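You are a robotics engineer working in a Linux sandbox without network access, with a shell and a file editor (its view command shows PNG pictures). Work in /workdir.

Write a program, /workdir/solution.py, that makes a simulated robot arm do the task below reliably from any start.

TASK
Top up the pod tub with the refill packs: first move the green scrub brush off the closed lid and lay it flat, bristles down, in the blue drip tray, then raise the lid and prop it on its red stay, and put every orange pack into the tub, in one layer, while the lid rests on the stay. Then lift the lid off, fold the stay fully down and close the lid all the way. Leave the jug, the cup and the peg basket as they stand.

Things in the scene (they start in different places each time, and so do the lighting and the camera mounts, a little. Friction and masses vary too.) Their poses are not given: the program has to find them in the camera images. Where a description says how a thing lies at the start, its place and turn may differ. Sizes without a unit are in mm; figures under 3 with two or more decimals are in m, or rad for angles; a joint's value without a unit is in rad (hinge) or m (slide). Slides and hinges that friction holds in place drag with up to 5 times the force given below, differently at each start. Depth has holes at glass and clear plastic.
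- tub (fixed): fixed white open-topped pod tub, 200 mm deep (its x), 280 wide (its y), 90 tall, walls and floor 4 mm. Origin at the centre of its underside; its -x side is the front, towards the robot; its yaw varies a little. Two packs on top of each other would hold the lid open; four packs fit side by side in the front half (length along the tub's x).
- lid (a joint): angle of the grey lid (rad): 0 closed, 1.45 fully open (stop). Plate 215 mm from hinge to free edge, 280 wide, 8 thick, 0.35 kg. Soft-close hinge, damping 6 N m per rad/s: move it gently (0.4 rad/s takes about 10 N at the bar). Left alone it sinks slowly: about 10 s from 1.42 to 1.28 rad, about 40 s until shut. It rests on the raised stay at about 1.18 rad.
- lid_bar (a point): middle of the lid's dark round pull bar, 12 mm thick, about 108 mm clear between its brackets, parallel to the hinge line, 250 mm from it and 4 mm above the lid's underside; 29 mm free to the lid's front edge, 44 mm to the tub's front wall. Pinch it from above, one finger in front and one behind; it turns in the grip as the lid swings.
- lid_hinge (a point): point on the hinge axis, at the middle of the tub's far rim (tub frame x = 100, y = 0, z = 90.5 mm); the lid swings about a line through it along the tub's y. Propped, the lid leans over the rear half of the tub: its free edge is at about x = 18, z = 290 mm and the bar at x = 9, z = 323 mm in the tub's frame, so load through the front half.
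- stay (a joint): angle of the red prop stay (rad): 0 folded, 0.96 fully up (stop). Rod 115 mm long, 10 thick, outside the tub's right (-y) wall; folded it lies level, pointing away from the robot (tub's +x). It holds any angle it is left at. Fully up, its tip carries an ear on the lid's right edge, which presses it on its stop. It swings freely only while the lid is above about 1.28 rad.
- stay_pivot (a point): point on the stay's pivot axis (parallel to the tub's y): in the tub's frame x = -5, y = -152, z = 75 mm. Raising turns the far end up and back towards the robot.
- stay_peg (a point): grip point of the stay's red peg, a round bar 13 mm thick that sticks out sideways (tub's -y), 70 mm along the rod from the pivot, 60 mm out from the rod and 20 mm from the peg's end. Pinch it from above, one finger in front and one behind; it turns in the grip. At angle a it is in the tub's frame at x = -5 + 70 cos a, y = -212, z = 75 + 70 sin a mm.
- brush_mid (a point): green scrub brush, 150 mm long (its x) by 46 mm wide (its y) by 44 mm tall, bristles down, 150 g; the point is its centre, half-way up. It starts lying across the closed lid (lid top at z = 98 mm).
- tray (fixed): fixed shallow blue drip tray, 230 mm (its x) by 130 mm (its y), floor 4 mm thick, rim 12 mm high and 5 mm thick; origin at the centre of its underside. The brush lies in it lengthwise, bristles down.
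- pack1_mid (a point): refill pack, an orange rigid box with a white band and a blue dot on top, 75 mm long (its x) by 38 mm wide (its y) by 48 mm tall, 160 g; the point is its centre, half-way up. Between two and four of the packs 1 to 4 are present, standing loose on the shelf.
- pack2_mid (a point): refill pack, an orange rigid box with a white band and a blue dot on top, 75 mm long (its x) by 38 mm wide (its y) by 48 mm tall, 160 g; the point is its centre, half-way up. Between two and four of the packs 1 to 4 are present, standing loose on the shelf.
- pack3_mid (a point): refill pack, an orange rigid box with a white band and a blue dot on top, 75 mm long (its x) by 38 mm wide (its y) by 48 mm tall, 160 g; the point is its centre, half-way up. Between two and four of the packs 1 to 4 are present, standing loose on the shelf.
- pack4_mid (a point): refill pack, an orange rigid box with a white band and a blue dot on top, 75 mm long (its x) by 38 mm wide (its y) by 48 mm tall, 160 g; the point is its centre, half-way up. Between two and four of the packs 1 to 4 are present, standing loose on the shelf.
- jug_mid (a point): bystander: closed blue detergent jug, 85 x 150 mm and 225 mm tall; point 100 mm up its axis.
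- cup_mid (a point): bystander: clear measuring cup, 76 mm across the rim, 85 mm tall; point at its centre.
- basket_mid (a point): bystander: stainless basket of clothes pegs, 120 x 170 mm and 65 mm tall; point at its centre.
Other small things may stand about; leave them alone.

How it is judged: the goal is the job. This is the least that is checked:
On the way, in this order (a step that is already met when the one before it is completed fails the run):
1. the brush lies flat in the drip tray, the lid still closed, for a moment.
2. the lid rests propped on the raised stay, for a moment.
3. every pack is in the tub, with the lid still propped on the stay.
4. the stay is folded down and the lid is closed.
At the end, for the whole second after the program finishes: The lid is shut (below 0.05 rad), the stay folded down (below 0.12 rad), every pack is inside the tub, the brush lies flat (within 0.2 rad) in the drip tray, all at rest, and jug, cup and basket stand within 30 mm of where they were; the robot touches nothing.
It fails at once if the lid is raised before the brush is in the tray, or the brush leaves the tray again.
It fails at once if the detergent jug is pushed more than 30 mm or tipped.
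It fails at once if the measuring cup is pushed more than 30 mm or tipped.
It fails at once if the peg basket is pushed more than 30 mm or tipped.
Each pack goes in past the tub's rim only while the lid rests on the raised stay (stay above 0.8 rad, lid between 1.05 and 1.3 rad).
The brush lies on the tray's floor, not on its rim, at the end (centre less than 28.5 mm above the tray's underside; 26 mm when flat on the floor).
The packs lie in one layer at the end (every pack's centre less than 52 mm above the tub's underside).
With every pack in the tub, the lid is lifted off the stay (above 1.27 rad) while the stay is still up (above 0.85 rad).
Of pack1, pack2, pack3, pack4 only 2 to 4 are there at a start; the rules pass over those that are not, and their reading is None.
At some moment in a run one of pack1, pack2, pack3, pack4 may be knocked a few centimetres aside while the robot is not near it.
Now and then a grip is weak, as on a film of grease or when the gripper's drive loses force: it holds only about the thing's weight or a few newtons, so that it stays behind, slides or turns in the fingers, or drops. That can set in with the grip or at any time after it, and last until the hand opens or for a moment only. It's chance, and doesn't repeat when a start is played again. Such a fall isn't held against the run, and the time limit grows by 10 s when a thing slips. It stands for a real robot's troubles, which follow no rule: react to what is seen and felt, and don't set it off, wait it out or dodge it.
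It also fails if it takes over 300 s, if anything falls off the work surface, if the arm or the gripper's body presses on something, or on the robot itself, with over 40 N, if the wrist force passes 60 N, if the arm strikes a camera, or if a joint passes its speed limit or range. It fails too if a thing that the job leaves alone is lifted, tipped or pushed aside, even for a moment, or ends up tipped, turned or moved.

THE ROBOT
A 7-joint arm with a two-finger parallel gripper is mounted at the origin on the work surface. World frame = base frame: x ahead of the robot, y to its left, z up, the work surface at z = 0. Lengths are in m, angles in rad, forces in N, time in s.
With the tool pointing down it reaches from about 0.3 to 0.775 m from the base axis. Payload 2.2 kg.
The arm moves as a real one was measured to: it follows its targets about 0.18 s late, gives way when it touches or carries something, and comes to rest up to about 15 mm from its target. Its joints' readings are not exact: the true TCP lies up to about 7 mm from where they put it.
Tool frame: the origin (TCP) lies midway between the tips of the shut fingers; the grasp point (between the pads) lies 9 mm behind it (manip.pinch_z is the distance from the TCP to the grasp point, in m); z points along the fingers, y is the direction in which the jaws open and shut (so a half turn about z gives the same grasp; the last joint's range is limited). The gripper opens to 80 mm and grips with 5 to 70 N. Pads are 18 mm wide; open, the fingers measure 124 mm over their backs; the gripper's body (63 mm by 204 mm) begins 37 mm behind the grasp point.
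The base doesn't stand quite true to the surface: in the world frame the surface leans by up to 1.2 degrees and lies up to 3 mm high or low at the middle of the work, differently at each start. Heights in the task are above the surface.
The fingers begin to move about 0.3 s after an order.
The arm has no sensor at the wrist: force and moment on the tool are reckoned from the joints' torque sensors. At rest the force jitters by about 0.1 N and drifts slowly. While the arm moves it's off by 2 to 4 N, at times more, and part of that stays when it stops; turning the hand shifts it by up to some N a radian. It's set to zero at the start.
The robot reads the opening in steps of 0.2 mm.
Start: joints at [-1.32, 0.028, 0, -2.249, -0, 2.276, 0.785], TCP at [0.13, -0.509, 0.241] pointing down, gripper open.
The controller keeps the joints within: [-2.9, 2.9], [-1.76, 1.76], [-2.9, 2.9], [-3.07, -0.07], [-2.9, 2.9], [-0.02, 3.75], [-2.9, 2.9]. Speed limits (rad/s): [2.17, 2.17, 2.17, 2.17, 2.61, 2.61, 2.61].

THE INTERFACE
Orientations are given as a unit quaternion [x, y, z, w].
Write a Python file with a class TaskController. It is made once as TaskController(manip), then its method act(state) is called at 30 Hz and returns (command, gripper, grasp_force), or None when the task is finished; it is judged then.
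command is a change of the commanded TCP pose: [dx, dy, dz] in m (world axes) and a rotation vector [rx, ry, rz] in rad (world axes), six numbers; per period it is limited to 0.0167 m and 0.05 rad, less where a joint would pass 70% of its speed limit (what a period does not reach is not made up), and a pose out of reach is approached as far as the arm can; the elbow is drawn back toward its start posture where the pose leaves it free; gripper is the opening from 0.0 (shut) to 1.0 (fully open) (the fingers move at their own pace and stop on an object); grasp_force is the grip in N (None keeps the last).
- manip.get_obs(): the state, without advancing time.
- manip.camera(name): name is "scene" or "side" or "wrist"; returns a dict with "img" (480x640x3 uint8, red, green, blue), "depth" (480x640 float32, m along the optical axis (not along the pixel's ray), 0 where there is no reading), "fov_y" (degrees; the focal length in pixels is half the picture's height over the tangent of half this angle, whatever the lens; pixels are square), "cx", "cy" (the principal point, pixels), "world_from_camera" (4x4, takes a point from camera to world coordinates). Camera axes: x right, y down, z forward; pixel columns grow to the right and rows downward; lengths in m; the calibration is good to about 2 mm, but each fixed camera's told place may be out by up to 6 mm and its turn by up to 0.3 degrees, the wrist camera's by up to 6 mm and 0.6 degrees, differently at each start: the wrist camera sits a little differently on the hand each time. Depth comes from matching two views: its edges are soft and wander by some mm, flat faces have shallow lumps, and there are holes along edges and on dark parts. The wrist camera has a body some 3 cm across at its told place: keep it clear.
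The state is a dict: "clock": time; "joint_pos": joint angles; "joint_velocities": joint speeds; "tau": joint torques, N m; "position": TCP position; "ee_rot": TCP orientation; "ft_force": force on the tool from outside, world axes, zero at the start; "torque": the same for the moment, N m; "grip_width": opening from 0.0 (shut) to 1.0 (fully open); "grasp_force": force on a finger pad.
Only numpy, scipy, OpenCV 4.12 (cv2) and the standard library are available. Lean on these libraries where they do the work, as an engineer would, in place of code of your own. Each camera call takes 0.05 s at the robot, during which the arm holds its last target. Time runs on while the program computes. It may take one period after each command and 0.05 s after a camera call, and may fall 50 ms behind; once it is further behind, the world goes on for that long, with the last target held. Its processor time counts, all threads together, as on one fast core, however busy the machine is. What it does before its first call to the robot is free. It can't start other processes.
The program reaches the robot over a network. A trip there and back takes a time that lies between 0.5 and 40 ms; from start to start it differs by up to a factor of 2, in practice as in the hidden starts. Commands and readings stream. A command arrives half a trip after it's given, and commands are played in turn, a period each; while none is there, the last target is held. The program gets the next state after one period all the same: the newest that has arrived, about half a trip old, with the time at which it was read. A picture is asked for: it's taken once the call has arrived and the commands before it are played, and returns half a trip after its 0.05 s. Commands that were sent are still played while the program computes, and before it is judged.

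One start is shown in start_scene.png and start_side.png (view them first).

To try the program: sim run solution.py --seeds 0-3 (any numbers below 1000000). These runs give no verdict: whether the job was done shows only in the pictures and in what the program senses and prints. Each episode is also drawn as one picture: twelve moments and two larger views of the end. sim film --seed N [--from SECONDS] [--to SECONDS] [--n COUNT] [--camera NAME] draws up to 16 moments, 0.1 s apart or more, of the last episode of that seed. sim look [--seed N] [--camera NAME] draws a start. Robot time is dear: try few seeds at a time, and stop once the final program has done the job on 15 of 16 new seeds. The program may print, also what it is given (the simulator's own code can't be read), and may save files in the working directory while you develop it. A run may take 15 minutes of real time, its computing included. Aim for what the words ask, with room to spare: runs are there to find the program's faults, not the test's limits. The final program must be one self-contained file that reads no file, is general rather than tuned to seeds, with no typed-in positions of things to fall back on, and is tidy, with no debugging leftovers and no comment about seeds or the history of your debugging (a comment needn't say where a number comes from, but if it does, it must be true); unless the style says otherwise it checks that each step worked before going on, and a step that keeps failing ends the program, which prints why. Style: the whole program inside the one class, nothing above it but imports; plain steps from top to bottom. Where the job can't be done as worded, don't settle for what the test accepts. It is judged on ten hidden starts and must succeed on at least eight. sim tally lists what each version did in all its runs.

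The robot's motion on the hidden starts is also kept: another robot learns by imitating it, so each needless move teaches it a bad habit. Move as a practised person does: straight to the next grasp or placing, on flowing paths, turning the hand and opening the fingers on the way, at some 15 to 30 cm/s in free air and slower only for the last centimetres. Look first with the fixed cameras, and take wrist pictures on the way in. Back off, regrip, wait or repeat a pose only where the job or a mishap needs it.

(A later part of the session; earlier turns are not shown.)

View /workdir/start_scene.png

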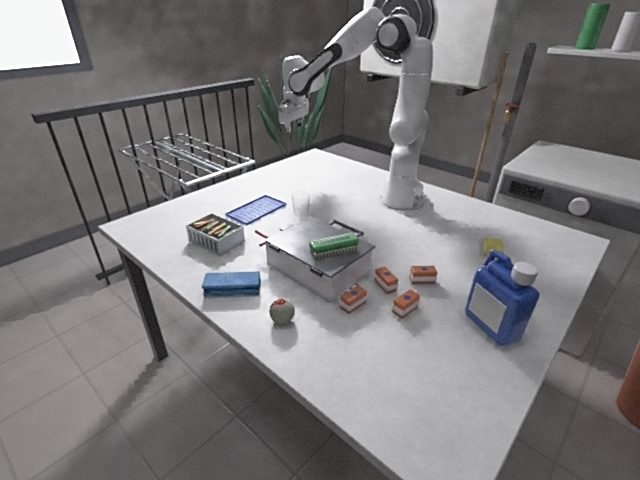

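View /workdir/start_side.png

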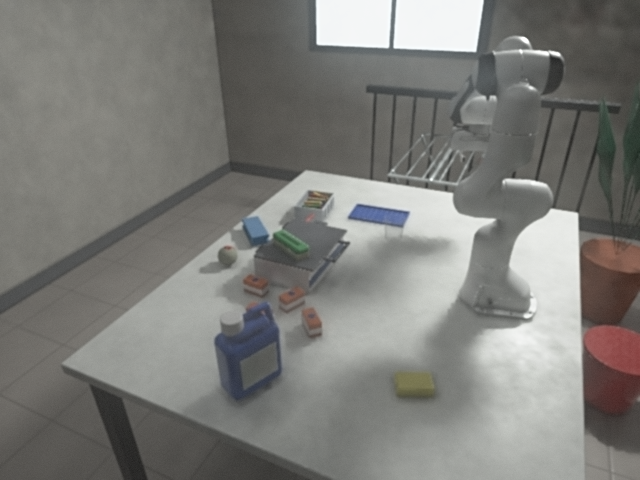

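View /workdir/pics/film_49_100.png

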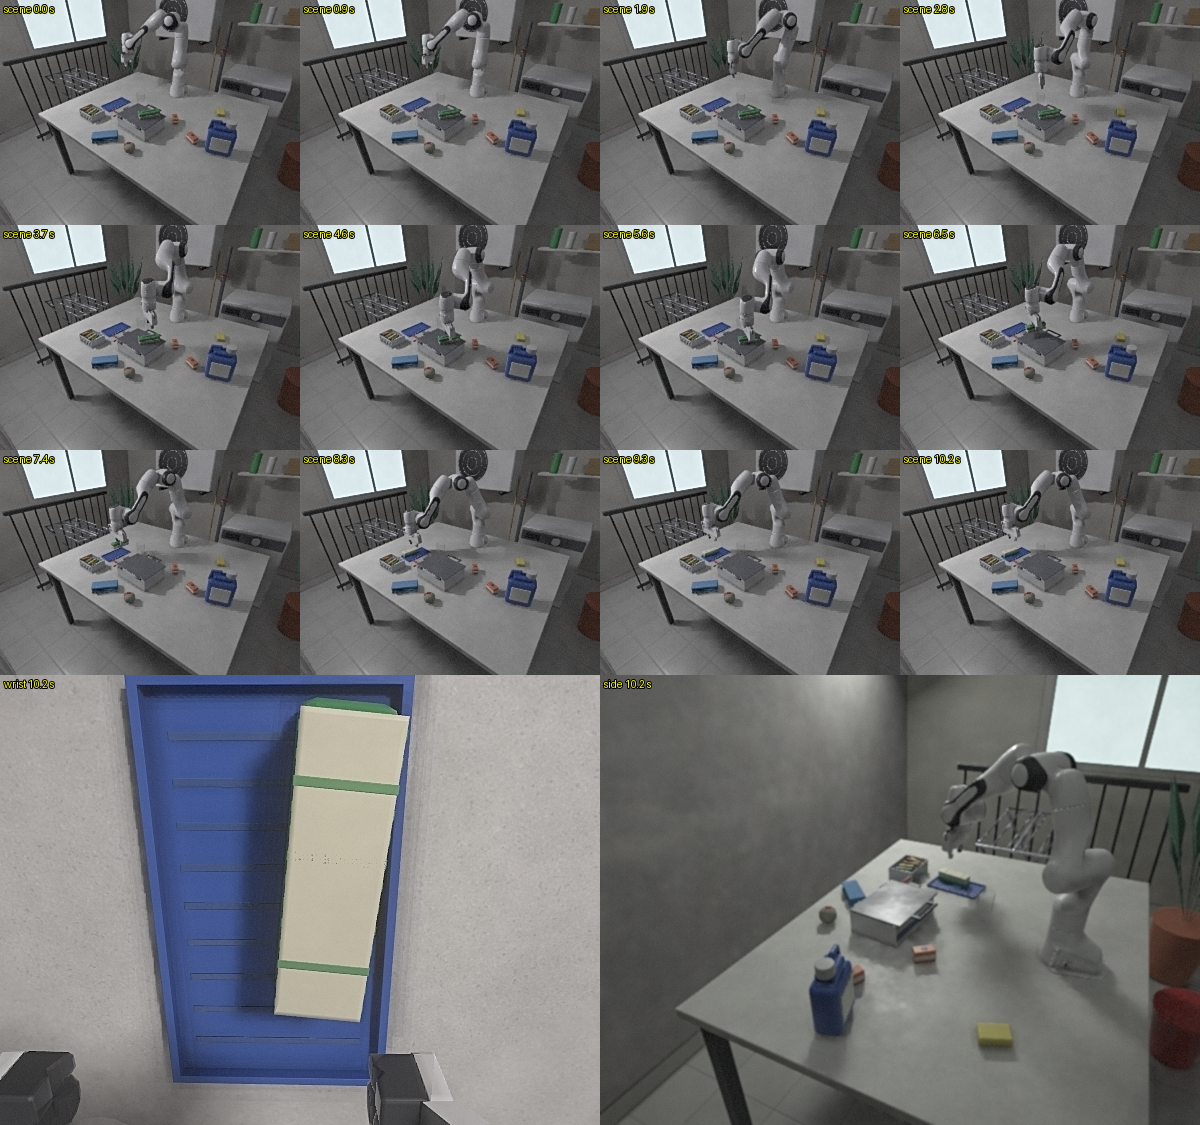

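```bash
cd /workdir/dev && cat t5.py; OMP_NUM_THREADS=1 python3 t5.py 31; ls ../data | grep run_ | tail -20; ls -t ../data | head -3; cat dump.py; sim tally
```

```text
import heapq
from t3 import *
def run(g):
    n=0
    try:
        while True: next(g); n+=1
    except StopIteration as e: return e.value
def follow(s,path,speed,stop=None,ease=False):
    P=np.vstack([s.goal,path])
    if ease:
        c=s.clearance(P,s.obstacles(P)); L=np.linalg.norm(np.diff(P[:,:3],axis=0),axis=1)
        T=np.maximum(L/speed,np.linalg.norm(np.diff(P[:,3:],axis=0),axis=1)/1.35).sum()
        s.info='c%d/%d/%d L%.2f/%.2f T%.1f'%(c[0]*1e3,c.min()*1e3,c[-1]*1e3,L.sum(),np.linalg.norm(P[-1,:3]-P[0,:3]),T)
    s.goal=np.array(path[-1]); return True
    yield
TC.follow=follow
def tr(p,name,e):
    t=time.time(); run(p.travel(e)); print('   >',name,p.info,'%.0fms'%((time.time()-t)*1e3),end='')
def ch(p,name,opts,m,lr=()):
    t=time.time(); o=opts(); g,box=run(p.choose(o,m,lr))
    print('\n  ',name,np.round(p.within(p.tub,g[:3])*1e3),g[3:].round(2),'room %.1f'%(1e3*p.clearance(g[None],p.obstacles(g[None],box))[0]),'%.0fms'%((time.time()-t)*1e3),end=''); return g,box
def hold(p,g,box):
    ih=np.linalg.inv(p.hand_frame(g*(1,1,1,1,1,0)))@box[0]; ih[:3,:3]=cv2.Rodrigues(np.array([0,-g[4],0]))[0]; ih[1,3]=0
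    p.held=(ih,box[1]); p.held_width=box[1][1]; p.goal=g
for k in map(int,sys.argv[1:]):
  try:
    p=mk(k); print('\n==',k,p.pack_count,end='')
    br=p.find_brush(p.views); yaw=min(p.yaws_for(br),key=lambda y:abs(y-p.goal[3])+abs(y-p.heading(p.tray()))); p.opening=.072
    g,b=ch(p,'brush',lambda:p.brush_grasps(br,yaw),.008); tr(p,'',p.backed(g,.1)); hold(p,g,b)
    pl,_=ch(p,'tray',p.tray_places,.015); p.goal=p.backed(g,.035); tr(p,'',p.raised(pl,.075)); p.held=None;p.held_width=0;p.goal=p.raised(pl,.11)
    def stay(a,b):
        print('\n',end='');p.opening=.03; tr(p,'bar',p.backed(p.pinch(p.bar_at(p.lid),0),.1 if p.lid<.5 else .07)); p.lid=1.41; p.goal=p.backed(p.pinch(p.bar_at(1.41),0),.035)
        tr(p,'peg',p.backed(p.pinch(p.peg_at(a),.2),.1)); p.stay=b; p.goal=p.backed(p.pinch(p.peg_at(b),.2),.09)
    stay(0,.96); p.lid=1.18
    while p.loose:
        p.opening=.06
        g,b=ch(p,'pack',lambda:heapq.merge(*[p.pack_grasps(k) for k in p.loose],key=lambda o:o[0]),.008,p.end_grasps(p.loose))
        if p.span(b,g)>.06: print(' ENDWISE',end=''); tr(p,'',p.backed(g,.1)); p.loose=[o for o in p.loose if o is not b]; p.pack_count-=1; continue
        tr(p,'',p.backed(g,.1)); p.loose=[o for o in p.loose if o is not b]; hold(p,g,b)
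        pl,_=ch(p,'   place',p.tub_places,.003); p.goal=p.backed(g,.06); cn=p.held_corners(pl)
        print(' gap %.0f'%(cn[:,2].min()*1e3-3.5),end='')
        tr(p,'',p.lifted_out(pl,.125-cn[:,2].min())); p.stowed.append((p.frame(*cn[4:,:2].mean(0),.052,p.heading(p.tub)),b[1])); p.held=None;p.held_width=0;p.goal=p.lifted_out(pl,.105)
    stay(.96,0); p.lid=1.35; tr(p,'bar',p.backed(p.pinch(p.bar_at(p.lid),0),.07))
  except RuntimeError as e: print('FAIL',e)

== 31 4
   brush [-26.  11. 120.] [0.3 0.  0. ] room 20.9 4ms   >  c1000/1000/1000 L0.71/0.71 T2.7 11ms
   tray [-118. -532.   27.] [0.26 0.   0.  ] room 35.1 4ms   >  c31/23/48 L0.55/0.55 T2.1 28ms
   > bar c198/72/86 L0.54/0.54 T2.1 14ms   > peg c25/18/18 L0.36/0.29 T1.4 66ms
   pack [ 58. 241.  34.] [1.17 0.12 0.  ] room 11.0 5msFAIL there is no free way for the hand
run_5660_-881.pkl
run_5728_628.pkl
run_5896_-589.pkl
run_5981_722.pkl
run_6032_-619.pkl
run_6039_519.pkl
run_6082_483.pkl
run_6091_678.pkl
run_6032_-619.pkl
run_6082_483.pkl
run_5660_-881.pkl
import sys,pickle,numpy as np
np.set_printoptions(precision=1,suppress=True,linewidth=200)
log,pics,tub,L,me=pickle.load(open('../data/run_%s.pkl'%sys.argv[1],'rb'))
loc=lambda X:1000*(X[:3]-tub[:3,3])@tub[:3,:3]
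for l in log[::int(sys.argv[4])]:
    if float(sys.argv[2])<l[0]<float(sys.argv[3]):
        p=loc(l[1]); b=p+[-100,0,8.8-90.5]
        print('%.2f'%l[0],p,loc(l[2]),'r %.1f a %.3f'%(np.hypot(b[0],b[2]),np.arctan2(b[2],-b[0])-.016),'trim',l[3][:3]*1e3,'F',l[4],'w %.1f/%.0f pf %.0f'%(l[5]*1e3,l[8]*1e3,l[6]),np.degrees(l[1][3:]-l[2][3:]))
version 1, dev/cap.py: 36 runs, on seeds 0-35; peak wrist force 0 N, highest fall 0 mm, largest shift of a thing to be left alone 0 mm
version 2, dev/ex.py: 1 runs, on seeds 5; peak wrist force 1 N, highest fall 0 mm, largest shift of a thing to be left alone 0 mm
version 3, dev/run.py: 1 runs, on seeds 1; peak wrist force 27 N, highest fall 0 mm, largest shift of a thing to be left alone 0 mm
version 4, dev/run.py: 2 runs, on seeds 12,34; peak wrist force 22 N, highest fall 17 mm, largest shift of a thing to be left alone 0 mm
version 5, dev/run.py: 2 runs, on seeds 12,34; peak wrist force 18 N, highest fall 10 mm, largest shift of a thing to be left alone 0 mm
version 6, dev/run.py: 2 runs, on seeds 26,34; peak wrist force 14 N, highest fall 1 mm, largest shift of a thing to be left alone 0 mm
version 7, dev/run.py: 3 runs, on seeds 30,100-101; peak wrist force 20 N, highest fall 16 mm, largest shift of a thing to be left alone 0 mm
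version 8, dev/run.py: 2 runs, on seeds 100,102; peak wrist force 21 N, highest fall 88 mm, largest shift of a thing to be left alone 0 mm
The program as it stands hasn't run.
```

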